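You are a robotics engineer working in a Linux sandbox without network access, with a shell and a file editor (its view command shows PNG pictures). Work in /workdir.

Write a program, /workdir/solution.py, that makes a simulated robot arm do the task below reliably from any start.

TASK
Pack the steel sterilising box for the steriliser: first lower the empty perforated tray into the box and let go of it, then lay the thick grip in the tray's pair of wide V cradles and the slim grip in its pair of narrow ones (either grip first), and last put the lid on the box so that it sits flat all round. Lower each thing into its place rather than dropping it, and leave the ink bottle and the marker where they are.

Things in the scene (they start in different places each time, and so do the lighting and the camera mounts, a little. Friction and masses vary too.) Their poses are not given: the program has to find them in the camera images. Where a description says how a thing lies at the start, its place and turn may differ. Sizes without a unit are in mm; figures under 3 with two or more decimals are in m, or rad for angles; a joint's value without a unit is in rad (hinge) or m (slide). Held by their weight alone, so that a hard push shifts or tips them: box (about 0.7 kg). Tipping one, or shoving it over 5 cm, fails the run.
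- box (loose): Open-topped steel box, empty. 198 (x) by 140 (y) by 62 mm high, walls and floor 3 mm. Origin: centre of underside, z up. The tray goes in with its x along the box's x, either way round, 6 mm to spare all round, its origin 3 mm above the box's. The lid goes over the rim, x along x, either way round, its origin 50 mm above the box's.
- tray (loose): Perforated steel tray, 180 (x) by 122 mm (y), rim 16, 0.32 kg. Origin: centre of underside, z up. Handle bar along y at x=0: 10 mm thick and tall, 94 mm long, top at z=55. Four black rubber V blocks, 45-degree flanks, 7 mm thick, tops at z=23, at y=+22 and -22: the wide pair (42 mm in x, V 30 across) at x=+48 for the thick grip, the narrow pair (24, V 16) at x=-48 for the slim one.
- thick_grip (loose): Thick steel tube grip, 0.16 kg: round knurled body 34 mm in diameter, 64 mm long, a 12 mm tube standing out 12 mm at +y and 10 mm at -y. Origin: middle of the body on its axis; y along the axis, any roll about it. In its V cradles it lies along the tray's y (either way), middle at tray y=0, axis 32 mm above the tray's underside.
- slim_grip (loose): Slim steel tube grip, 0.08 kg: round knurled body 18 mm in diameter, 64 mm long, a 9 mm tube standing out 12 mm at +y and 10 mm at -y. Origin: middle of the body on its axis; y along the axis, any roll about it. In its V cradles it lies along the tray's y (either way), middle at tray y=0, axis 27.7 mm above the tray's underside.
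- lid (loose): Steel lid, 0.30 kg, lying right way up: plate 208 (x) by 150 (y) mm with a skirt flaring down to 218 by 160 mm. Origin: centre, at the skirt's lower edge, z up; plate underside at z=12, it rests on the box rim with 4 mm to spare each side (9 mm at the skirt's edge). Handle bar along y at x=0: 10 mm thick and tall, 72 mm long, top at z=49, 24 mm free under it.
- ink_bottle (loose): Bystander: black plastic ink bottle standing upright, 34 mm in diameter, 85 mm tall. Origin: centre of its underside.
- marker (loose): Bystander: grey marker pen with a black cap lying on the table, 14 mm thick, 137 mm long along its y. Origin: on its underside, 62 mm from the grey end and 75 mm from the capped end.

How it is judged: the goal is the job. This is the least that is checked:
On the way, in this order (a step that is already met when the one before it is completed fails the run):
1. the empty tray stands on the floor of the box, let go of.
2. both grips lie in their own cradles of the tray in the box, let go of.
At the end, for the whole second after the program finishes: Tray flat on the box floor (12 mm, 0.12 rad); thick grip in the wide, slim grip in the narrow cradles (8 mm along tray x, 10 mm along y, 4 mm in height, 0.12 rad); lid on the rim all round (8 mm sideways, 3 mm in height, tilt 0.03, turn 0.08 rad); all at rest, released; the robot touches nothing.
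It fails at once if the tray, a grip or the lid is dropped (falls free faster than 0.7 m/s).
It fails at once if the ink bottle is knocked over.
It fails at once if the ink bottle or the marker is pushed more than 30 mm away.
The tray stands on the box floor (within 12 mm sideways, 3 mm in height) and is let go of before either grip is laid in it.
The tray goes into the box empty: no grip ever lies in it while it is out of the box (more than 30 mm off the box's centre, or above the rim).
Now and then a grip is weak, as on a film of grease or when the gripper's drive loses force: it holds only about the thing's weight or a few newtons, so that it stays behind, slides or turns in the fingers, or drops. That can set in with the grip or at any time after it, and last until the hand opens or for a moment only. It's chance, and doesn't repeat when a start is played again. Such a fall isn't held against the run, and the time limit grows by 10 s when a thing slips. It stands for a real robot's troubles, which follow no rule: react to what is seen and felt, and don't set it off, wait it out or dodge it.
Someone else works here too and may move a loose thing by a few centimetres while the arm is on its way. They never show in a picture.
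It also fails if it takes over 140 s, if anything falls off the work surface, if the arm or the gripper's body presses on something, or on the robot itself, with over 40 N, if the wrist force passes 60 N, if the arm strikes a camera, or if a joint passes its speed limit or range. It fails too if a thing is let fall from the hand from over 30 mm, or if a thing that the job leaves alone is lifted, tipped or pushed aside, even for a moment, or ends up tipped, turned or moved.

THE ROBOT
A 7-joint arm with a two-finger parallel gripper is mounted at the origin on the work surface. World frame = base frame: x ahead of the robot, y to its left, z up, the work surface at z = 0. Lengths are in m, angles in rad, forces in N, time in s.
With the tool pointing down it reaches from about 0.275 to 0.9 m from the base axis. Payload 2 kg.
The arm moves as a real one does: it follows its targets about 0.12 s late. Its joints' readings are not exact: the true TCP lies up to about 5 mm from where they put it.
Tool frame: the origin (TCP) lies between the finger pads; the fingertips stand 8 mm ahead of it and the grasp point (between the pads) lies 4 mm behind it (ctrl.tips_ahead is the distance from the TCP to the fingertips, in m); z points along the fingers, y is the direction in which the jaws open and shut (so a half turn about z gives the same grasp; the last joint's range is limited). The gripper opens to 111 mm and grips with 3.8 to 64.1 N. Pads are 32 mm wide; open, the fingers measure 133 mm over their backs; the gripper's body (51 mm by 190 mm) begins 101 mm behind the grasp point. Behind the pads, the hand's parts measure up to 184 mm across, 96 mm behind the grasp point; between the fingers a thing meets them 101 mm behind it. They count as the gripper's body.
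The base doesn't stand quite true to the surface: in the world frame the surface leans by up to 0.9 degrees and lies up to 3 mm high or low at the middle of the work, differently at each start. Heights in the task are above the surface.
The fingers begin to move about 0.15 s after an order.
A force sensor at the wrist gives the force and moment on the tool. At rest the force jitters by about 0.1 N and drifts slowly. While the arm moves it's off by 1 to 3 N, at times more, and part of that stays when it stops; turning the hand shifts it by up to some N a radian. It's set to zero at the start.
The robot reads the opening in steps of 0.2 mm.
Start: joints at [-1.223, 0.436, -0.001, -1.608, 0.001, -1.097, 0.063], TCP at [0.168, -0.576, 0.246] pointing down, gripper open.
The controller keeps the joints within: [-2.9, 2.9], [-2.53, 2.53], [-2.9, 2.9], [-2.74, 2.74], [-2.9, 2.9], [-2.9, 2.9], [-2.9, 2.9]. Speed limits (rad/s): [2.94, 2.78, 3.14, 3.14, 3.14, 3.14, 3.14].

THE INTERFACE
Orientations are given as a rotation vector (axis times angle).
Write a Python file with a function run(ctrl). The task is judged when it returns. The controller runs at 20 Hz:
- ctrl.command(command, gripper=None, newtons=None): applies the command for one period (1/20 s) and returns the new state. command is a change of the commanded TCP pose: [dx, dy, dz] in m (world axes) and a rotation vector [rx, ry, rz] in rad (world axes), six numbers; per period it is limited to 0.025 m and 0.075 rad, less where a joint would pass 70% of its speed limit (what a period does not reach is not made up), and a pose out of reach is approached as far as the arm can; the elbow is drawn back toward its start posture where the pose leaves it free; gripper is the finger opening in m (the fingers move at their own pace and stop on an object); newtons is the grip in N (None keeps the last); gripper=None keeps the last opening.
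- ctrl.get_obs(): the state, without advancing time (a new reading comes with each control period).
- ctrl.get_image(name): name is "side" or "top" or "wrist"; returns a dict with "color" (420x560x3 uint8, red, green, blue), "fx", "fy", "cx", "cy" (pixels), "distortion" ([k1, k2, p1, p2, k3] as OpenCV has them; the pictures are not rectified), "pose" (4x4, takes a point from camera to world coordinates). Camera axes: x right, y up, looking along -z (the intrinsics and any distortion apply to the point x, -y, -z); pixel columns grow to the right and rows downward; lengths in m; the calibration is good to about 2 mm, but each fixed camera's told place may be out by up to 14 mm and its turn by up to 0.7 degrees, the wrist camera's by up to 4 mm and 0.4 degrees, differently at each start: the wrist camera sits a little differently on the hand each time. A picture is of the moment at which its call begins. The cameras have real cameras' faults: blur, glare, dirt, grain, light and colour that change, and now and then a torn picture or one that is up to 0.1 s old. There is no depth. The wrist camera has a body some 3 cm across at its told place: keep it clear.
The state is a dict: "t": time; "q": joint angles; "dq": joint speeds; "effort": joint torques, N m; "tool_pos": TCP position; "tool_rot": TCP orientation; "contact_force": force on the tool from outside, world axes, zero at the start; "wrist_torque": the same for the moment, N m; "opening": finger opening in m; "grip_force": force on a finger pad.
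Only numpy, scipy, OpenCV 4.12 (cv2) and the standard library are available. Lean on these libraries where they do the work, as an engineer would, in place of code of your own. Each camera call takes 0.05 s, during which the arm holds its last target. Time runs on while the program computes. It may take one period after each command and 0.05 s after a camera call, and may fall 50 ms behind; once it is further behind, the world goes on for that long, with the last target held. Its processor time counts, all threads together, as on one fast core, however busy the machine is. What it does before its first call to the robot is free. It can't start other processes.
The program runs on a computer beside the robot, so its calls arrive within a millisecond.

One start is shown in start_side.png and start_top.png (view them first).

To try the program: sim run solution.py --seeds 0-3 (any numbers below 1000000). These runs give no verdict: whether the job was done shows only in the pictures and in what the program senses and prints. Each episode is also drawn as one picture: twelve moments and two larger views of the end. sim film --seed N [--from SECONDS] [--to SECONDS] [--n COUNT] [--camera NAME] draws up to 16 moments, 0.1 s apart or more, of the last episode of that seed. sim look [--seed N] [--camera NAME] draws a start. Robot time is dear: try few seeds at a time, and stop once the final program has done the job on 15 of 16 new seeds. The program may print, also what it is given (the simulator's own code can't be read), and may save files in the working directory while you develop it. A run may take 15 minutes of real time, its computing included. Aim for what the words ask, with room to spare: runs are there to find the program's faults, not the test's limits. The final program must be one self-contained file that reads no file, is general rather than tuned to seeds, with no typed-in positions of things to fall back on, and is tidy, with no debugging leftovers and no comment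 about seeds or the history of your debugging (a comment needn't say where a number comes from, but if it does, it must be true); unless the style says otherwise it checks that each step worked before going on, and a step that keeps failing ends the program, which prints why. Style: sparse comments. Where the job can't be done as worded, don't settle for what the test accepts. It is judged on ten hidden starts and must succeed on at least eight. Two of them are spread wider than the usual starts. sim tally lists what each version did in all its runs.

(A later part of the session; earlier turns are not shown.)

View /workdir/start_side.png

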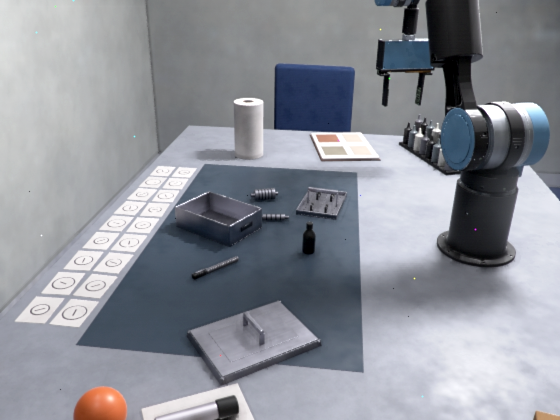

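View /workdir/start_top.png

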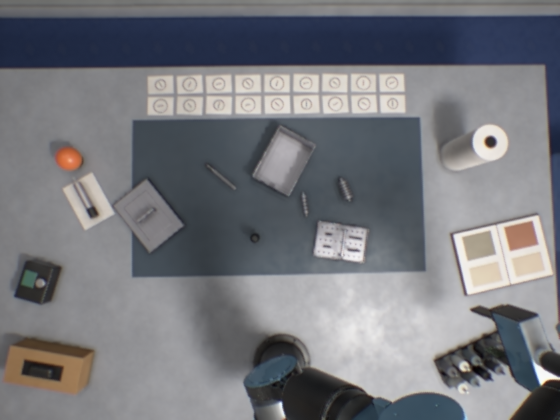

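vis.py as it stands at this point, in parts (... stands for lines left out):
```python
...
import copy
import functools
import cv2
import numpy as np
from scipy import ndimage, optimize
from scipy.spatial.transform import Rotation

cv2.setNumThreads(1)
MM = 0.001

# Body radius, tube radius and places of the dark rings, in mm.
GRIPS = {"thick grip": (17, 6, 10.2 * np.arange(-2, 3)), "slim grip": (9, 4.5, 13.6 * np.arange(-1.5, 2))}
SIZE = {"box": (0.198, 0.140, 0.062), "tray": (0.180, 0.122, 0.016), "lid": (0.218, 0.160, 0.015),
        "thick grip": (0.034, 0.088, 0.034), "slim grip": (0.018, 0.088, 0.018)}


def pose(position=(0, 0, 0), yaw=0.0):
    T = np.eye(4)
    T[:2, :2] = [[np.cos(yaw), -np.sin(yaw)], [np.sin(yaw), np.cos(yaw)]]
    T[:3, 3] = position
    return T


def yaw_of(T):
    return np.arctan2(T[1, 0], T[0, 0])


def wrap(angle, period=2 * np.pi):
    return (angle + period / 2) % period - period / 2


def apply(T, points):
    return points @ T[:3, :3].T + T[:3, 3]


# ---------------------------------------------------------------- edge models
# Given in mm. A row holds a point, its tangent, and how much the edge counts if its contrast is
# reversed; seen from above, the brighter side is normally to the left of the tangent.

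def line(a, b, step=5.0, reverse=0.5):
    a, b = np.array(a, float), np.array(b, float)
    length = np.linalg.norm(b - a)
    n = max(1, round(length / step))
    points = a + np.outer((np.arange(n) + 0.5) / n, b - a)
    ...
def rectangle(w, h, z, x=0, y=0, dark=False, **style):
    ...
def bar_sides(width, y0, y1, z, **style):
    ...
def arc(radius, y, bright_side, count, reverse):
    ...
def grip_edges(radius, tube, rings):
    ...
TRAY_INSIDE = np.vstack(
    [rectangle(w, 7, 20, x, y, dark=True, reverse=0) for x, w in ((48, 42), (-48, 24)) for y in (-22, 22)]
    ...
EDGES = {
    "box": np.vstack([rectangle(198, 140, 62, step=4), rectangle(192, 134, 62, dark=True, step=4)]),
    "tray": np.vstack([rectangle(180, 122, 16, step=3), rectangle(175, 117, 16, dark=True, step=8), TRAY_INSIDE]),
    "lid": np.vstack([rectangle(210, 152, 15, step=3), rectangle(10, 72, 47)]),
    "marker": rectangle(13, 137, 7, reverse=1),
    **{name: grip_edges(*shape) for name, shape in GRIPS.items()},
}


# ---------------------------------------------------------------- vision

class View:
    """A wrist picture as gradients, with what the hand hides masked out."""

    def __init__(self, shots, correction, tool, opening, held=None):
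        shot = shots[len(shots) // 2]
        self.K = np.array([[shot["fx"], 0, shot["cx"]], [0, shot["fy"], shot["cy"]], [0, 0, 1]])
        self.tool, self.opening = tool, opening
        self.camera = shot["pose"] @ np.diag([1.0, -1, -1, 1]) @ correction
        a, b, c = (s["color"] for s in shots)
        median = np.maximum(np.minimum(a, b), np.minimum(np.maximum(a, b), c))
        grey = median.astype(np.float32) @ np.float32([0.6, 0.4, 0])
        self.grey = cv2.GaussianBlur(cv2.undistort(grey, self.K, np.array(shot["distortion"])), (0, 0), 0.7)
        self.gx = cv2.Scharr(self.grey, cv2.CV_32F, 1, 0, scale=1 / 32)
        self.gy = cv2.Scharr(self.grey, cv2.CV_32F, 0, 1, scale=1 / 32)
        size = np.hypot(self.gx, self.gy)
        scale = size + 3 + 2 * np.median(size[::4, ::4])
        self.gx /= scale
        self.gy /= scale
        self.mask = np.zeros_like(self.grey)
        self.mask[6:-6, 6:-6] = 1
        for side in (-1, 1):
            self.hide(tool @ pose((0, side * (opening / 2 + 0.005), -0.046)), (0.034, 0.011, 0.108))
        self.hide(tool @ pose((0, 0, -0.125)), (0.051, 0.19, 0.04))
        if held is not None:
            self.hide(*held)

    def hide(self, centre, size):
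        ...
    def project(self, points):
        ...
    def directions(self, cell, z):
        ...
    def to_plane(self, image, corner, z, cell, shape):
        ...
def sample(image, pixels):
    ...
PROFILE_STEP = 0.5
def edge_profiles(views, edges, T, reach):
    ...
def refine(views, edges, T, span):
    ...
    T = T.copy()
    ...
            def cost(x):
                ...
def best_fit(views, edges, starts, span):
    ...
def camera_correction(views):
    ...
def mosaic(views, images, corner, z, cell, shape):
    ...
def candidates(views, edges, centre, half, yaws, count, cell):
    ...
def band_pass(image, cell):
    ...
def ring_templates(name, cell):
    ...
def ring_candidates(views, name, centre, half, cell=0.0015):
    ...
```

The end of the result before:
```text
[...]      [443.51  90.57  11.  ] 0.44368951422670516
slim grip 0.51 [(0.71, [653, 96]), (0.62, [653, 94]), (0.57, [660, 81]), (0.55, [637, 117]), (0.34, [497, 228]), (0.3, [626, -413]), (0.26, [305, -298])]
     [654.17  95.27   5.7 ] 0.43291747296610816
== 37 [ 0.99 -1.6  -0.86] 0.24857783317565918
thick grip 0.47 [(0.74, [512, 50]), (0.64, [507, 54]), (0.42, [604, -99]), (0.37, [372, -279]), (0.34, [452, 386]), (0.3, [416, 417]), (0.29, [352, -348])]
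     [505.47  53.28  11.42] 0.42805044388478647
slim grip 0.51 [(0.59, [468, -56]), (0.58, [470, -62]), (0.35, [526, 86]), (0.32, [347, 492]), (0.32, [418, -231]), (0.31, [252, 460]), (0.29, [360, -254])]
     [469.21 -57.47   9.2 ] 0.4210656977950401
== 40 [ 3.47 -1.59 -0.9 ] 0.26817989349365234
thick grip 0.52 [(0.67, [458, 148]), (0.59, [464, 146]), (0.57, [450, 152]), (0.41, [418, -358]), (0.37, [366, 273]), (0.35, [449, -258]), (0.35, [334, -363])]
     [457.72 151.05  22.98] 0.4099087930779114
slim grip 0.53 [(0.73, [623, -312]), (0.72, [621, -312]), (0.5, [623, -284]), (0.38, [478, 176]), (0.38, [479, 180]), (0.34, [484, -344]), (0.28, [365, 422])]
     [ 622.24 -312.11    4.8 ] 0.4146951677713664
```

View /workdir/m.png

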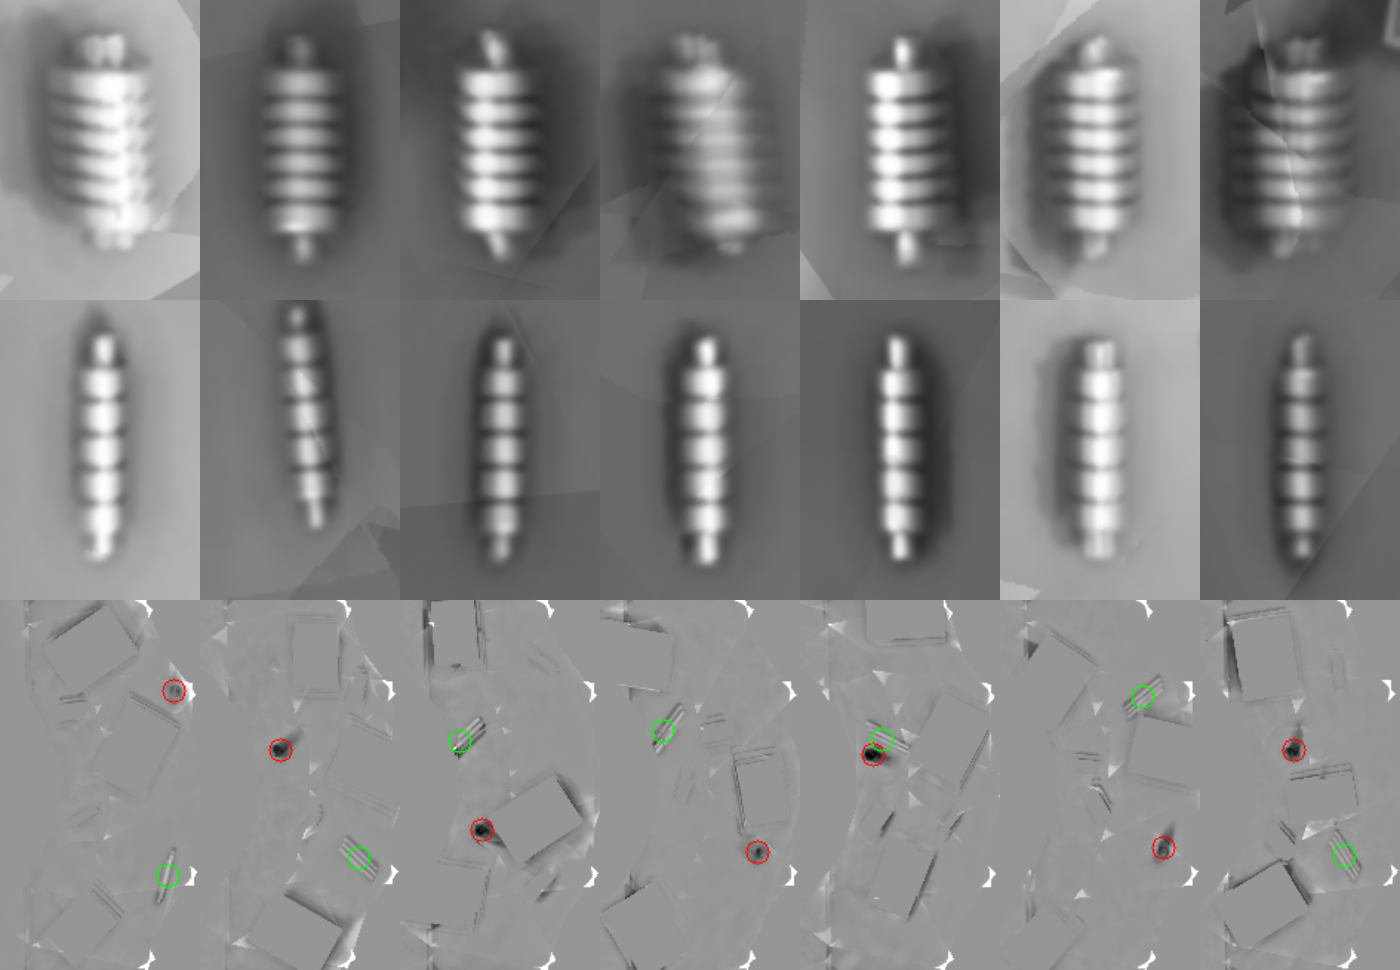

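```bash
cd /workdir; cat > act.py <<'E'


def find_level(views, name, centre, half, yaws=np.arange(0, np.pi, 0.07)):
    """The box, tray or lid lying level within +-half of centre."""
    starts = candidates(views, EDGES[name], centre, half, yaws, 3, 0.003)
    if name == "tray":
        starts += [T @ HALF_TURN for T in starts]
    return best_fit(views, EDGES[name], [pose((0, 0, z)) @ T for T in starts for z in (-0.004, 0.004)],
                    (0.008, 0.008, 0.010, 0, 0, 0.06))


def find_tilted(views, name, centres, half):
    """The tray or lid lying anyhow, as after a fall."""
    starts = [turned(T, tilt) for centre in centres
              for T in candidates(views, EDGES[name], centre, half, np.arange(0, np.pi, 0.09), 2, 0.004)
              for tilt in ((0, 0, 0), (0.35, 0, 0), (-0.35, 0, 0), (0, 0.3, 0), (0, -0.3, 0))]
    fits = sorted((refine(views, EDGES[name], T, (0.015, 0.015, 0.025, 0.2, 0.2, 0.1)) for T in starts),
                  key=lambda fit: -fit[1])
    return best_fit(views, EDGES[name], [T @ flip for T, _ in fits[:4] for flip in (np.eye(4), HALF_TURN)],
                    (0.008, 0.008, 0.015, 0.12, 0.12, 0.06))


def find_grip(views, name, centre, half, height_span=0.0):
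    matches = ring_candidates(views, name, centre, half)
    if not matches or matches[0][0] < 0.4:
        return pose(centre), 0.0
    pitch = np.diff(GRIPS[name][2])[0] * MM
    heights = np.linspace(-height_span, height_span, 1 + 2 * round(height_span / 0.01))
    starts = [matches[0][1] @ pose((0, k * pitch / 2, z)) for k in range(-3, 4) for z in heights]
    return best_fit(views, EDGES[name], starts, (0.006, 0.004, min(height_span, 0.006), 0, 0, 0.12))


def find_bystanders(views, poses):
    """Places of the marker and of the ink bottle, the darkest spot that is no other thing."""
    for view in views:
        for name, T in poses.items():
            view.hide(*bounding_box(name, T))
    starts = candidates(views, EDGES["marker"], WORK_CENTRE, WORK_HALF - 0.07, np.arange(0, np.pi, 0.1), 3, 0.004)
    marker, _ = best_fit(views, EDGES["marker"], starts, (0.008, 0.008, 0.01, 0, 0, 0.1))
    cell, corner = 0.004, WORK_CENTRE[:2] - WORK_HALF + 0.07
    contrast = [np.log((v.grey + 10) / (cv2.medianBlur(v.grey.astype(np.uint8), 81) + np.float32(10))) for v in views]
    shape = tuple((2 * (WORK_HALF[::-1] - 0.07) / cell).astype(int))
    darkest = cv2.minMaxLoc(cv2.GaussianBlur(mosaic(views, contrast, corner, 0.045, cell, shape), (0, 0), 3))[2]
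    return [marker[:2, 3], corner + np.multiply(darkest, cell)]


def wide_cradles_forward(views, tray):
    """The tray pose, turned if need be so that the longer black blocks are at +x."""
    ends = np.array([(48 + dx, y, 21) for dx in (-18, -15, 15, 18) for y in (-23, -21, 21, 23)]) * MM
    evidence = 0.0
    for view in views:
        pixels = np.array([view.project(apply(T, ends)) for T in (tray, tray @ HALF_TURN)])
        grey = np.log(sample(view.grey, pixels) + 10)
        evidence += ((grey[1] - grey[0]) * sample(view.mask, pixels).prod(0)).sum()
    log('   flip evidence', evidence) #DBG
    return tray if evidence >= 0 else tray @ HALF_TURN


def bounding_box(name, T):
    return T @ pose((0, 0, 0 if name in GRIPS else SIZE[name][2] / 2)), SIZE[name]


# ---------------------------------------------------------------- motion

class Arm:
    def __init__(self, ctrl):
        self.ctrl = ctrl
        self.obs = ctrl.get_obs()
        self.target = self.tool

    @property
    def tool(self):
        return turned(pose(self.obs["tool_pos"]), self.obs["tool_rot"])

    @property
    def opening(self):
        return self.obs["opening"]

    def step(self, T, **gripper):
        shift = T[:3, 3] - self.target[:3, 3]
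        turn = Rotation.from_matrix(T[:3, :3] @ self.target[:3, :3].T).as_rotvec()
        shift *= 0.025 / max(np.linalg.norm(shift), 0.025)
        turn *= 0.075 / max(np.linalg.norm(turn), 0.075)
        self.obs = self.ctrl.command(np.r_[shift, turn], **gripper)
        self.target = turned(pose(shift) @ self.target, turn @ self.target[:3, :3])

    def wait(self, periods):
        """Hold still; returns the mean force on the tool."""
        forces = []
        for _ in range(periods):
            self.step(self.target)
            forces.append(self.obs["contact_force"])
        return np.mean(forces, 0)

    def settle(self):
        self.wait(4)
        for _ in range(16):
            before = self.tool
            self.wait(1)
            if distance(before, self.tool) < 0.0005 and distance(self.tool, self.target) < 0.003:
                return
        if distance(self.tool, self.target) > 0.005:
            self.target = self.tool

    def move(self, goal, speed=0.45, bulge=0.0, watch=None):
        """Swing round the base to goal; bulge widens or narrows the arc."""
        a, b = to_polar(self.target), to_polar(goal)
        length = np.linalg.norm(np.diff(arc_points(a, b, bulge, np.linspace(0, 1, 21)), axis=0), axis=1).sum()
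        turn = max(abs(b[3] - a[3]), abs(b[1] + b[3] - a[1] - a[3])) + np.linalg.norm(b[4:] - a[4:])
        seconds = max(1.6 * length / speed, 1.6 * turn / 1.3, 2 * np.sqrt(length), np.sqrt(turn), 0.1)
        for s in 0.5 - 0.5 * np.cos(np.linspace(0, np.pi, int(seconds / PERIOD) + 2)[1:]):
            p = a + s * (b - a)
            self.step(turned(pose(arc_points(a, b, bulge, s), p[1] + p[3]) @ DOWN, p[4:]))
            if watch:
                watch()

    def rise(self, z, speed=0.3, watch=None):
        if z > self.target[2, 3] + 0.002:
            self.move(at_height(self.target, z), speed, watch=watch)

    def lower(self, z, speed, limit, watch=None):
        """Go straight down to z; stops and returns True if the tool meets a force over limit."""
        rest = self.wait(3)
        travel = 0.0
        arrived = 0
        while arrived < 3:
            left = max(self.target[2, 3] - z, 0)
            arrived += left < 1e-5
            travel = min(travel + 0.001, speed * PERIOD, 0.3 * left + 0.0006, left)
            self.step(pose((0, 0, -travel)) @ self.target)
            force = self.obs["contact_force"] - rest
            if force[2] > limit or np.linalg.norm(force[:2]) > limit + 8:
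                log('   contact', self.obs['t'], self.tool[2, 3], force) #DBG
                self.step(at_height(self.target, self.tool[2, 3]))
                self.wait(2)
                return True
            if watch:
                watch()
        return False

    def jaws(self, opening, newtons=None):
        """Move the fingers and wait until they stop."""
        self.step(self.target, gripper=opening, newtons=newtons)
        self.wait(4)
        for _ in range(20):
            before = self.opening
            self.wait(2)
            if abs(self.opening - before) < 0.0003:
                return

    def over(self, T, z, back=0.0):
        """Hand pose at height z with the jaws across the y axis of T, the handier way round."""
        options = [pose((*T[:2, 3], z), yaw_of(T) + side * np.pi / 2) @ DOWN @ pose((-back, 0, 0)) for side in (-1, 1)]
        twist = to_polar(self.target)[3]
        return min((H for H in options if abs(to_polar(H)[3]) < 2.3),
                   key=lambda H: abs(to_polar(H)[3] - twist) + 0.6 * abs(to_polar(H)[3]))


def to_polar(T):
    """Radius, bearing, height, wrist twist and the tilt (three numbers) of a hand pose."""
    x, y, z = T[:3, 3]
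    tilt = Rotation.from_matrix((pose(yaw=yaw_of(T)) @ DOWN)[:3, :3].T @ T[:3, :3]).as_rotvec()
    return np.r_[np.hypot(x, y), np.arctan2(y, x), z, wrap(yaw_of(T) - np.arctan2(y, x)), tilt]


def arc_points(a, b, bulge, s):
    radius, bearing, z = (a[i] + s * (b[i] - a[i]) for i in range(3))
    radius = radius + bulge * np.sin(np.pi * s)
    return np.stack([radius * np.cos(bearing), radius * np.sin(bearing), z], -1)


# ---------------------------------------------------------------- the job

class StepFailed(Exception):
    pass


class Packer:
    def __init__(self, ctrl):
        self.ctrl = ctrl
        self.arm = Arm(ctrl)
        self.correction = np.eye(4)
        self.poses = {}
        self.bystanders = []
        self.plane = np.zeros(3)
        self.tray_in_box = None
        self.held = None
        self.in_hand = None

    def view(self):
        self.arm.settle()
        shots = [self.ctrl.get_image("wrist") for _ in range(3)]
        tool = self.arm.tool
        held = bounding_box(self.held, tool @ self.in_hand) if self.held else None
        self.arm.obs = self.ctrl.get_obs()
        return View(shots, self.correction, tool, self.arm.opening, held)

    def view_from(self, hand):
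        self.arm.rise(min(hand[2, 3], TRAVEL_HEIGHT), watch=self.check_hold)
        self.arm.move(hand, watch=self.check_hold)
        return self.view()

    def stereo_views(self, T):
        hand = self.arm.over(T, 0.27, back=0.03)
        return [self.view_from(hand @ pose((0, y, 0))) for y in (-0.04, 0.04)]

    def sweep(self):
        self.arm.step(self.arm.target, gripper=FULLY_OPEN)
        side = 1 if self.arm.target[1, 3] > 0 else -1
        return [self.view_from(pose(yaw=side * bearing) @ pose((0.63, 0, 0.44)) @ DOWN)
                for bearing in np.linspace(0.87, -0.87, 6)]

    def table_height(self, T):
        return self.plane @ np.r_[T[:2, 3] - WORK_CENTRE[:2], 1]

    def on_table(self, name, T):
        return np.r_[T[:2, 3], self.table_height(T) + (SIZE[name][2] / 2 if name in GRIPS else 0)]

    def search(self, views, name):
        centre = self.on_table(name, pose(WORK_CENTRE))
        if name in GRIPS:
            T, score = find_grip(views, name, centre, WORK_HALF, 0.01)
        else:
            T, score = find_level(views, name, centre, WORK_HALF)
        log('search', name, T, score, views) #DBG
        if score < 0.6 * GOOD_FIT[name]:
            raise StepFailed(f"the {name} is nowhere to be seen")
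        self.poses[name] = at_height(T, self.on_table(name, T)[2]) if name in GRIPS else T

    def survey(self):
        views = self.sweep()
        change = camera_correction(views)
        self.correction = self.correction @ change
        log('correction', change[:3, 3] * 1000) #DBG
        for view in views:
            view.camera = view.camera @ change
        for name in ("box", "tray", "lid"):
            self.search(views, name)
        self.poses["tray"] = wide_cradles_forward(views, self.poses["tray"])
        # The two extra rows hold the slope near zero along any direction the things don't span.
        feet = np.array([self.poses[name][:3, 3] for name in ("box", "tray", "lid")]) - WORK_CENTRE
        self.plane = np.linalg.lstsq(np.r_[np.c_[feet[:, :2], np.ones(3)], 0.12 * np.eye(2, 3)], np.r_[feet[:, 2], 0, 0])[0]
        for name in GRIPS:
            self.search(views, name)
        self.bystanders = find_bystanders(views, self.poses)

    def note_table(self, T, z):
        log('   table error', (z - self.table_height(T)) * 1000) #DBG
        self.plane[2] += z - self.table_height(T)

    def track(self, name, views):
        """Update a thing's pose, allowing for its having been moved; False if it isn't seen."""
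        last = self.poses[name]
        if name in GRIPS:
            T, score = find_grip(views, name, last[:3, 3], 0.07)
        else:
            T, score = refine(views, EDGES[name], last, (0.008, 0.008, 0.010, 0, 0, 0.05))
            other, other_score = find_level(views, name, last[:3, 3], 0.07, yaw_of(last) + np.arange(-10, 11) * 0.06)
            if other_score > score + 0.03:
                T, score = other, other_score
        log('track', name, T, score, views, self.arm.obs['t'], (T - last)[:3, 3] * 1000) #DBG
        if score >= GOOD_FIT[name]:
            self.poses[name] = same_way_round(T, last)
        return score >= GOOD_FIT[name]

    def recover(self, name):
        """Find a thing that may have fallen: near where it was last, or else anywhere."""
        self.arm.step(self.arm.target, gripper=FULLY_OPEN)
        views = self.stereo_views(self.poses[name])
        centre = self.on_table(name, self.poses[name])
        if name in GRIPS:
            T, score = find_grip(views, name, centre + (0, 0, 0.015), 0.2, 0.03)
        else:
            T, score = find_tilted(views, name, [centre + (0, 0, z) for z in (0, 0.03, 0.06)], 0.12)
        log('recover', name, T, score, views, self.arm.obs['t']) #DBG
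        if score >= GOOD_FIT[name]:
            self.poses[name] = T
        else:
            views = self.sweep()
            self.search(views, name)
        if name == "tray":
            self.poses[name] = wide_cradles_forward(views, self.poses[name])

    def check_hold(self):
        if self.held and self.arm.opening < 0.6 * GRASP_WIDTH[self.held]:
            name, self.held = self.held, None
            self.poses[name] = self.arm.tool @ self.in_hand
            raise StepFailed(f"the {name} slipped from the fingers")

    def grasp_pose(self, name):
        T = self.poses[name]
        level = self.arm.over(T, T[2, 3])
        if name in GRIPS:
            return level
        return same_way_round(T @ pose((0, 0, HANDLE_HEIGHT[name] - 0.003), np.pi / 2) @ DOWN, level)

    def approach(self, name):
        """Close in on a thing until a last look from just above finds it where it was expected."""
        for _ in range(4):
            grasp = self.grasp_pose(name)
            if not self.track(name, [self.view_from(at_height(grasp, max(TRAVEL_HEIGHT, grasp[2, 3] + 0.1)))]):
                raise StepFailed(f"the {name} is not where it was")
            grasp = self.grasp_pose(name)
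            self.arm.step(self.arm.target, gripper=GRASP_WIDTH[name] + (0.02 if name in GRIPS else 0.03))
            self.arm.move(at_height(grasp, self.arm.target[2, 3]))
            self.arm.move(at_height(grasp, max(grasp[2, 3] + 0.035, self.table_height(grasp) + 0.08)))
            if self.track(name, [self.view()]) and distance(self.grasp_pose(name), grasp) < 0.008:
                grasp = self.grasp_pose(name)
                self.arm.move(at_height(grasp, self.arm.target[2, 3]))
                return grasp
        raise StepFailed(f"the {name} does not keep still")

    def pick(self, name):
        arm = self.arm
        z = self.approach(name)[2, 3]
        T = self.poses[name]
        if name in GRIPS:
            radius = SIZE[name][2] / 2
            touch = z - radius + self.ctrl.tips_ahead
            if arm.lower(touch + 0.006, 0.07, 8):
                raise StepFailed(f"the fingers met something above the {name}")
            if arm.lower(touch - 0.008, 0.015, 3):
                T = at_height(T, arm.tool[2, 3] - self.ctrl.tips_ahead + radius)
                log('   touch error', (arm.tool[2, 3] - touch) * 1000) #DBG
                arm.move(at_height(arm.target, T[2, 3] + 0.0015))
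        elif arm.lower(z, 0.06, 8):
            raise StepFailed(f"the fingers met something above the {name}'s handle")
        arm.jaws(0.0, GRIP_FORCE)
        log('   closed', arm.obs['t'], arm.opening, arm.obs['grip_force'], arm.obs['contact_force']) #DBG
        if abs(arm.opening - GRASP_WIDTH[name]) > 0.003:
            raise StepFailed(f"the fingers did not close on the {name}")
        # The jaws centre the thing and square it to themselves.
        seen = np.linalg.inv(arm.tool) @ T
        self.in_hand = same_way_round(pose((seen[0, 3], 0, seen[2, 3]), np.pi / 2) @ DOWN, seen)
        self.held = name
        arm.rise(self.carry_height(), 0.2, self.check_hold)
        self.measure_hold(self.view())

    def carry_height(self):
        return TRAVEL_HEIGHT + (0.01 if self.held in GRIPS else 0.035)

    def measure_hold(self, view):
        self.check_hold()
        name = self.held
        clear = copy.copy(view)
        clear.mask = view.hand_mask
        clear.camera = np.linalg.inv(view.tool) @ view.camera
        if name in GRIPS:
            T, score = refine([clear], EDGES[name], self.in_hand, (0.004, 0, 0, 0, 0, 0))
        else:
            starts = [turned(np.eye(4), (0, pitch, 0)) @ self.in_hand for pitch in (0, -0.15, 0.15, -0.3, 0.3)]
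            T, score = best_fit([clear], EDGES[name], starts, (0.006, 0.003, 0.006, 0.04, 0.1, 0.02))
        log('hold', name, T, score, [clear], self.arm.obs['t'], (T - self.in_hand)[:3, 3] * 1000, self.arm.opening, self.arm.obs['grip_force']) #DBG
        if score >= GOOD_FIT[name]:
            self.in_hand = T

    def seat(self, name):
        """Where a thing belongs."""
        box = self.poses["box"]
        if name in GRIPS:
            return box @ self.tray_in_box @ pose(CRADLE[name])
        return box @ pose((0, 0, SEAT_HEIGHT[name]))

    def seated_hand(self):
        seat = self.seat(self.held)
        return same_way_round(seat, self.arm.over(seat, 0) @ self.in_hand) @ np.linalg.inv(self.in_hand)

    def carry(self, goal):
        """Take the arc that keeps the load least over the other things, above all the bystanders."""
        a, b = to_polar(self.arm.target), to_polar(goal)
        reach = np.hypot(*SIZE[self.held][:2]) / 2
        things = [(xy, 0.06, 4) for xy in self.bystanders]
        things += [(T[:2, 3], max(SIZE[name]) / 2, 1) for name, T in self.poses.items() if name not in (self.held, "box")]

        def cost(bulge):
            path = arc_points(a, b, bulge, np.linspace(0, 1, 30))[:, :2]
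            radii = np.linalg.norm(path, axis=1)
            if bulge and not 0.33 < radii.min() <= radii.max() < 0.76:
                return np.inf
            risk = sum(weight * np.clip((reach + size - np.linalg.norm(path - xy, axis=1)) / 0.06, 0, 1)
                       for xy, size, weight in things)
            return (1 + risk[1:]) @ np.linalg.norm(np.diff(path, axis=0), axis=1)

        self.arm.move(goal, 0.4, min(np.arange(-6, 7) * 0.04, key=cost), self.check_hold)

    def sight_box(self):
        """Find the box past the load; the tray and the lid leave only its far side in view."""
        hand = at_height(self.seated_hand(), self.carry_height()) @ pose((-LOOK_BACK[self.held], 0, 0))
        self.carry(hand)
        views = [self.view()]
        self.measure_hold(views[0])
        last = self.poses["box"]
        if self.track("box", views) and distance(last, self.poses["box"]) < 0.012:
            if self.held in GRIPS:
                self.fit_tray_in_box(views, [self.tray_in_box])
            return True
        self.poses["box"] = last
        hand = at_height(hand, 0.28)
        offsets = (0,) if self.held in GRIPS else (0.04, 0, -0.04, -0.08)
        self.track("box", [self.view_from(hand @ pose((x, 0, 0))) for x in offsets])
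        return False

    def fit_tray_in_box(self, views, guesses):
        box = self.poses["box"]
        T, score = best_fit(views, TRAY_INSIDE, [box @ guess for guess in guesses], (0.006, 0.006, 0, 0, 0, 0.05))
        log('inbox', 'tray', T, score, views, (np.linalg.inv(box) @ T)[:3, 3] * 1000) #DBG
        if score >= 0.25:
            self.tray_in_box = np.linalg.inv(box) @ T
        return score >= 0.25

    def set_down(self):
        """Lower the load into its seat; False if it lands on something higher."""
        arm, hand = self.arm, self.seated_hand()
        z = hand[2, 3]
        rim = z + self.poses["box"][2, 3] + SIZE["box"][2] - self.seat(self.held)[2, 3]
        if self.held in GRIPS:
            rim += SIZE[self.held][2] / 2
        arm.move(at_height(hand, arm.target[2, 3]), watch=self.check_hold)
        stages = [(rim + 0.008, 0.1, 8), (rim - 0.005, 0.03, 6), (z + 0.006, 0.06, 8), (z - 0.012, 0.015, 5)]
        for height, speed, limit in stages[:1] + stages[3:] if self.held == "lid" else stages:
            if arm.lower(height, speed, limit, self.check_hold):
                break
        log('   seat error', (arm.tool - hand)[:3, 3] * 1000) #DBG
        return arm.tool[2, 3] < z + (0.012 if self.held in GRIPS else 0.007)

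    def release(self):
        if self.held:
            self.poses[self.held] = self.arm.tool @ self.in_hand
        self.held = None
        self.arm.jaws(min(self.arm.opening + 0.014, FULLY_OPEN))
        self.arm.rise(max(TRAVEL_HEIGHT, min(self.arm.target[2, 3] + 0.05, 0.2)))

    def place(self, name):
        for _ in range(6):
            if self.sight_box() and self.set_down():
                return self.release()
            self.arm.rise(self.carry_height(), 0.15, self.check_hold)
        back = same_way_round(self.poses[name], self.arm.over(self.poses[name], 0) @ self.in_hand) @ np.linalg.inv(self.in_hand)
        self.carry(at_height(back, self.carry_height()))
        self.arm.lower(back[2, 3] - 0.01, 0.04, 5, self.check_hold)
        raise StepFailed(f"the {name} does not go into its place")

    def is_packed(self, name):
        """Look whether a thing lies in its seat."""
        if name == "lid":
            views = self.stereo_views(self.poses["box"])
            T, score = best_fit(views, EDGES[name], [self.seat(name), self.poses[name]], (0.01, 0.01, 0.015, 0.1, 0.1, 0.08))
            tolerance = (0.007, 0.007, 0.005)
        else:
            views = [self.view_from(self.arm.over(self.poses["box"], 0.17, back=0.02))]
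            self.track("box", views)
            if name == "tray":
                box = self.poses["box"]
                guesses = [pose((x, y, SEAT_HEIGHT[name]), yaw) for x in (-0.003, 0.003) for y in (-0.003, 0.003) for yaw in (0, np.pi)]
                if not self.fit_tray_in_box(views, guesses):
                    return False
                self.tray_in_box = np.linalg.inv(box) @ wide_cradles_forward(views, box @ self.tray_in_box)
                return True
            self.fit_tray_in_box(views, [self.tray_in_box])
            T, score = find_grip(views, name, self.seat(name)[:3, 3], 0.025)
            tolerance = (0.006, 0.007, 0.004)
        error = np.linalg.inv(self.seat(name)) @ T
        log('verify', name, T, score, views, error[:3, 3] * 1000, wrap(yaw_of(error), np.pi), np.arccos(min(error[2, 2], 1))) #DBG
        return (score >= GOOD_FIT[name] and np.all(abs(error[:3, 3]) < tolerance)
                and abs(wrap(yaw_of(error), np.pi)) < 0.1 and error[2, 2] > np.cos(0.04))

    def pack(self, name):
        for attempt in range(ATTEMPTS):
            try:
                if attempt:
                    self.recover(name)
                self.pick(name)
                self.place(name)
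            except StepFailed as failure:
                print(f"{self.arm.obs['t']:.1f} s: {failure}")
                self.release()
            if distance(at_height(self.poses[name], 0), at_height(self.seat(name), 0)) < 0.06:
                if self.is_packed(name):
                    print(f"{self.arm.obs['t']:.1f} s: the {name} is in place")
                    return
                print(f"{self.arm.obs['t']:.1f} s: the {name} does not sit right")
        raise StepFailed(f"the {name} is not in place after {ATTEMPTS} attempts")


def run(ctrl):
    packer = Packer(ctrl)
    try:
        packer.survey()
        for name in ("tray", "thick grip", "slim grip", "lid"):
            packer.pack(name)
    except StepFailed as failure:
        print(f"Stopped: {failure}")
E
python3 - <<'E'
s=open('vis.py').read()
s=s.replace('''"slim grip": (0.018, 0.088, 0.018)}
''','''"slim grip": (0.018, 0.088, 0.018)}
GRASP_WIDTH = {"tray": 0.010, "lid": 0.010, "thick grip": 0.034, "slim grip": 0.018}
HANDLE_HEIGHT = {"tray": 0.050, "lid": 0.044}
SEAT_HEIGHT = {"tray": 0.003, "lid": 0.050}
CRADLE = {"thick grip": (0.048, 0, 0.032), "slim grip": (-0.048, 0, 0.0277)}
LOOK_BACK = {"tray": 0.03, "lid": 0.035, "thick grip": 0.0, "slim grip": 0.0}
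GOOD_FIT = {"box": 0.45, "tray": 0.42, "lid": 0.45, "thick grip": 0.2, "slim grip": 0.2}

PERIOD = 0.05
FULLY_OPEN = 0.111
GRIP_FORCE = 40
TRAVEL_HEIGHT = 0.13
ATTEMPTS = 5
WORK_CENTRE, WORK_HALF = np.array([0.5, 0, 0]), np.array([0.3, 0.58])
DOWN = np.diag([1.0, -1, -1, 1])
HALF_TURN = np.diag([-1.0, -1, 1, 1])
''')
s=s.replace('''

# ---------------------------------------------------------------- edge models''','''

def turned(T, rotation_vector):
    """T turned about its own axes."""
    T = T.copy()
    T[:3, :3] = T[:3, :3] @ Rotation.from_rotvec(np.array(rotation_vector, float)).as_matrix()
    return T


def at_height(T, z):
    return pose((0, 0, z - T[2, 3])) @ T


def same_way_round(T, other):
    return T if T[:3, 0] @ other[:3, 0] >= 0 else T @ HALF_TURN


def distance(A, B):
    return np.linalg.norm(A[:3, 3] - B[:3, 3])


# ---------------------------------------------------------------- edge models''')
s=s.replace('''        if held is not None:
''','''        self.hand_mask = self.mask.copy()
        if held is not None:
''').replace('np.diag([1.0, -1, -1, 1]) @ correction','DOWN @ correction')
open('src.py','w').write(s+open('act.py').read())
E
cat > devtail.py <<'E'

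import pickle, time, os
np.set_printoptions(precision=1, suppress=True, linewidth=170)
REC=[];OBS=[]
def log(*a):
    f=lambda x: round(float(x),4) if isinstance(x,(float,np.floating)) else x
    if len(a)>4 and isinstance(a[4],list):
        tag,name,T,score,views=a[:5]
        print(len(REC),tag,name,T[:3,3]*1000,'yaw %.3f tilt(%.3f %.3f) score %.2f'%(yaw_of(T),T[0,2],T[1,2],score),*map(f,a[5:]))
        REC.append((tag,name,T.copy(),score,[dict(v.__dict__) for v in views] if tag!='search' or name=='box' or len(REC)>5 else []))
    else: print(*map(f,a))
class Spy:
    def __init__(s,c): s.c=c; s.tips_ahead=c.tips_ahead; s.get_obs=c.get_obs; s.get_image=c.get_image
    def command(s,*a,**k):
        o=s.c.command(*a,**k); OBS.append((o,a[0])); return o
_run=run
def run(ctrl):
    try: _run(Spy(ctrl))
    finally:
        for r in REC:
            for v in r[4]:
                for k in ('grey','gx','gy','mask','hand_mask'): v[k]=v[k].astype('f2')
        pickle.dump((REC,OBS),open('data/last_%s.pk'%TAG,'wb'))
E
cat > go.sh <<'E'
#!/bin/bash
# usage: go.sh seed...
grep -v '#DBG' src.py > solution.py
one(){ s=$1; (cat src.py devtail.py $EXTRA; echo "TAG='$s'") > dev_$s.py; sim run dev_$s.py --seeds $s > data/log_$s.txt 2>&1; rm dev_$s.py; }
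for s in "$@"; do one $s; done
for s in "$@"; do cat data/log_$s.txt; done
E
cat > show.py <<'E'
import sys,pickle
from solution import *
def load(s):
    REC,OBS=pickle.load(open(f'data/last_{s}.pk','rb'));out=[]
    for tag,name,T,sc,vs in REC:
        V=[]
        for d in vs:
            v=View.__new__(View);v.__dict__={k:(x.astype('f4') if getattr(x,'dtype',0)=='f2' else x) for k,x in d.items()};V.append(v)
        out.append((tag,name,T,sc,V))
    return out,OBS
if __name__=='__main__':
    R,_=load(sys.argv[1]);ims=[]
    for i in (map(int,sys.argv[2:]) if sys.argv[2:] else range(5,len(R))):
        tag,name,T,sc,V=R[i]
        if not V or (tag=='inbox' and not sys.argv[2:]): continue
        v=V[0];im=cv2.cvtColor(v.grey.clip(0,255).astype('u1'),8);im[v.mask<.5,0]=160
        for p in v.project(apply(T,EDGES[name][:,:3])): cv2.circle(im,p.round().astype(int).tolist(),1,(0,0,255),-1)
        ims.append(cv2.putText(im,f'{i} {tag} {name} {sc:.2f}',(10,410),0,.7,(0,255,255),2))
    c=4 if len(ims)>9 else 3 if len(ims)>4 else 2
    while len(ims)%c: ims.append(ims[0]*0)
    m=np.vstack([np.hstack(ims[i:i+c]) for i in range(0,len(ims),c)])
    cv2.imwrite('m.jpg',cv2.resize(m,None,fx=.75,fy=.75,interpolation=cv2.INTER_AREA) if c==4 else m)
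E
chmod +x go.sh; time ./go.sh 1; python3 show.py 1
```

View /workdir/m.jpg

```text
seed 1: stopped at 81.63 s: the program stopped with an error, or used up its computing time (81.63 s, 5.63 s of it while the program computed)
  peaks (forces smoothed over 0.04 s; joint_speed as a share of its limit): {'wrist_N': 30.14, 'joint_speed': 0.31}
  printed:
    Traceback (most recent call last):
      File "/workdir/dev_1.py", line 857, in run
        pickle.dump((REC,OBS),open('data/last_%s.pk'%TAG,'wb'))
        ~~~~~~~~~~~^^^^^^^^^^^^^^^^^^^^^^^^^^^^^^^^^^^^^^^^^^^^
    OSError: [Errno 27] File too large
    correction [ 3.7 -3.3  2.1]
    0 search box [505.9 403.4  -3.9] yaw 0.517 tilt(0.000 0.000) score 0.73
    1 search tray [ 559.3 -353.6    0. ] yaw -1.529 tilt(0.000 0.000) score 0.61
    2 search lid [716.8 -53.4  -9. ] yaw 0.434 tilt(0.000 0.000) score 0.79
       flip evidence 23.7441
    3 search thick grip [ 672.5 -260.1    9. ] yaw 0.296 tilt(0.000 0.000) score 0.43
    4 search slim grip [534.7 110.2   1. ] yaw 0.760 tilt(0.000 0.000) score 0.42
    5 track tray [ 559.6 -350.9   -0.6] yaw -1.525 tilt(0.000 0.000) score 0.75 16.1333 [ 0.2  2.6 -0.7]
    6 track tray [ 559.6 -350.5   -1. ] yaw -1.527 tilt(0.000 0.000) score 0.71 17.6167 [ 0.1  0.4 -0.4]
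       closed 19.4833 0.0098 39.9971 [ 0.6  0.  -3.5]
    7 hold tray [ 0.1  0.2 47. ] yaw 1.573 tilt(0.009 0.004) score 0.67 20.8833 [-0.3  0.2  0.5] 0.0098 39.9972
    8 hold tray [ 0.2  0.2 46.5] yaw 1.574 tilt(0.017 0.002) score 0.62 24.3083 [ 0.   0.1 -0.4] 0.0098 39.9972
    9 track box [504.  403.7  -1.7] yaw 0.519 tilt(0.000 0.000) score 0.68 24.3083 [-1.9  0.3  2.2]
       contact 28.6417 0.0484 [-5.1 -2.  23.3]
       seat error [0.3 0.  0.6]
    10 track box [504.1 403.5  -1.5] yaw 0.521 tilt(0.000 0.000) score 0.79 30.8417 [ 0.1 -0.2  0.2]
    11 inbox tray [504.6 402.8   1.5] yaw 0.520 tilt(0.000 0.000) score 0.61 [ 0.2 -0.9  3. ]
       flip evidence 8.1017
    30.8 s: the tray is in place
    12 track thick grip [ 673.3 -257.6   12.4] yaw 0.284 tilt(0.000 0.000) score 0.46 33.9333 [0.8 2.5 0. ]
    13 track thick grip [ 673.5 -257.3   12.4] yaw 0.283 tilt(0.000 0.000) score 0.43 35.2667 [0.2 0.3 0. ]
       contact 37.4417 0.0073 [-1.2  4.5 24.7]
       touch error 4.0377
       closed 38.2917 0.0334 39.9997 [-0.4  1.2  1.5]
    14 hold thick grip [2.2 0.  2.3] yaw 1.571 tilt(0.000 0.000) score 0.55 39.6917 [2.1 0.  0. ] 0.0334 39.9998
    15 hold thick grip [1.9 0.  2.3] yaw 1.571 tilt(0.000 0.000) score 0.52 43.0917 [-0.2  0.   0. ] 0.0334 39.9999
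    16 track box [503.8 404.1  -1.7] yaw 0.521 tilt(0.000 0.000) score 0.80 43.0917 [-0.3  0.6 -0.2]
    17 inbox tray [503.9 402.9   1.3] yaw 0.519 tilt(0.000 0.000) score 0.59 [-0.5 -1.1  3. ]
       contact 46.825 0.0377 [-1.2 -0.7  7. ]
       seat error [0.2 0.2 2. ]
    18 track box [504.2 403.5  -1.4] yaw 0.521 tilt(0.000 0.000) score 0.80 49.175 [ 0.4 -0.6  0.3]
    19 inbox tray [504.8 402.6   1.6] yaw 0.519 tilt(0.000 0.000) score 0.44 [ 0.2 -1.   3. ]
    20 verify thick grip [548.1 425.9  33.6] yaw 0.523 tilt(0.000 0.000) score 0.46 [ 1.1 -1.3  0. ] 0.004 0.0
    49.2 s: the thick grip is in place
    21 track slim grip [536.9 111.1   5.5] yaw 0.736 tilt(0.000 0.000) score 0.45 51.0167 [2.2 0.9 0. ]
    22 track slim grip [537.  111.6   5.5] yaw 0.729 tilt(0.000 0.000) score 0.44 52.3417 [0.1 0.4 0. ]
       contact 54.4667 0.0084 [0.1 0.6 5.7]
       touch error 3.8374
       closed 55.2167 0.0173 39.9985 [-0.8  1.1 -0.6]
    23 hold slim grip [1.8 0.  1.3] yaw 1.571 tilt(0.000 0.000) score 0.48 56.6667 [2. 0. 0.] 0.0175 31.3949
    24 hold slim grip [1.7 0.  1.3] yaw 1.571 tilt(0.000 0.000) score 0.49 58.3167 [-0.2  0.   0. ] 0.0175 31.394
    25 track box [504.2 403.1  -1.4] yaw 0.522 tilt(0.000 0.000) score 0.77 58.3167 [ 0.  -0.3 -0. ]
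    26 inbox tray [504.8 402.4   1.6] yaw 0.521 tilt(0.000 0.000) score 0.37 [ 0.1 -0.9  3. ]
       contact 62.4917 0.0265 [-4.  -0.6 23.7]
       seat error [-0.  -0.1 -4.1]
    27 track box [504.1 403.4  -1.6] yaw 0.521 tilt(0.000 0.000) score 0.79 64.6917 [-0.1  0.3 -0.2]
    28 inbox tray [504.8 402.6   1.4] yaw 0.520 tilt(0.000 0.000) score 0.32 [ 0.2 -1.1  3. ]
    29 verify slim grip [465.3 378.5  29.1] yaw 0.525 tilt(0.000 0.000) score 0.51 [ 1.8 -1.2  0. ] 0.005 0.0
    64.7 s: the slim grip is in place
    30 track lid [715.8 -51.8  -6.2] yaw 0.432 tilt(0.000 0.000) score 0.72 67.1667 [-1.1  1.6  2.8]
    31 track lid [715.8 -51.5  -5.5] yaw 0.431 tilt(0.000 0.000) score 0.68 68.5417 [0.  0.3 0.7]
       closed 70.3833 0.0098 39.9947 [-0.2  0.7 -0.9]
    32 hold lid [ 0.7 -0.9 41.7] yaw 1.586 tilt(0.020 0.005) score 0.64 71.8333 [ 0.7 -0.9  1.2] 0.0098 39.9941
    33 hold lid [ 0.7 -1.5 40.5] yaw 1.586 tilt(0.000 -0.024) score 0.63 74.6833 [ 0.  -0.6 -1.2] 0.0098 39.9945
    34 track box [503.8 403.3  -1.9] yaw 0.518 tilt(0.000 0.000) score 0.70 74.6833 [-0.3 -0.1 -0.3]
       contact 78.1333 0.0869 [-3.6 -0.7 20. ]
       seat error [ 0.5  0.3 -1.5]
    35 verify lid [507.2 403.8  45.8] yaw 0.530 tilt(-0.013 -0.013) score 0.76 [ 3.1 -1.3 -2.2] 0.0128 0.0182
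    81.6 s: the lid is in place
seed 1 drawn, picture: /workdir/pics/film_9_1.png
1 run

real	1m45.093s
user	0m0.037s
sys	0m0.025s
Traceback (most recent call last):
  File "/workdir/show.py", line 12, in <module>
    R,_=load(sys.argv[1]);ims=[]
        ~~~~^^^^^^^^^^^^^
  File "/workdir/show.py", line 4, in load
    REC,OBS=pickle.load(open(f'data/last_{s}.pk','rb'));out=[]
            ~~~~~~~~~~~^^^^^^^^^^^^^^^^^^^^^^^^^^^^^^^^
_pickle.UnpicklingError: pickle data was truncated
```

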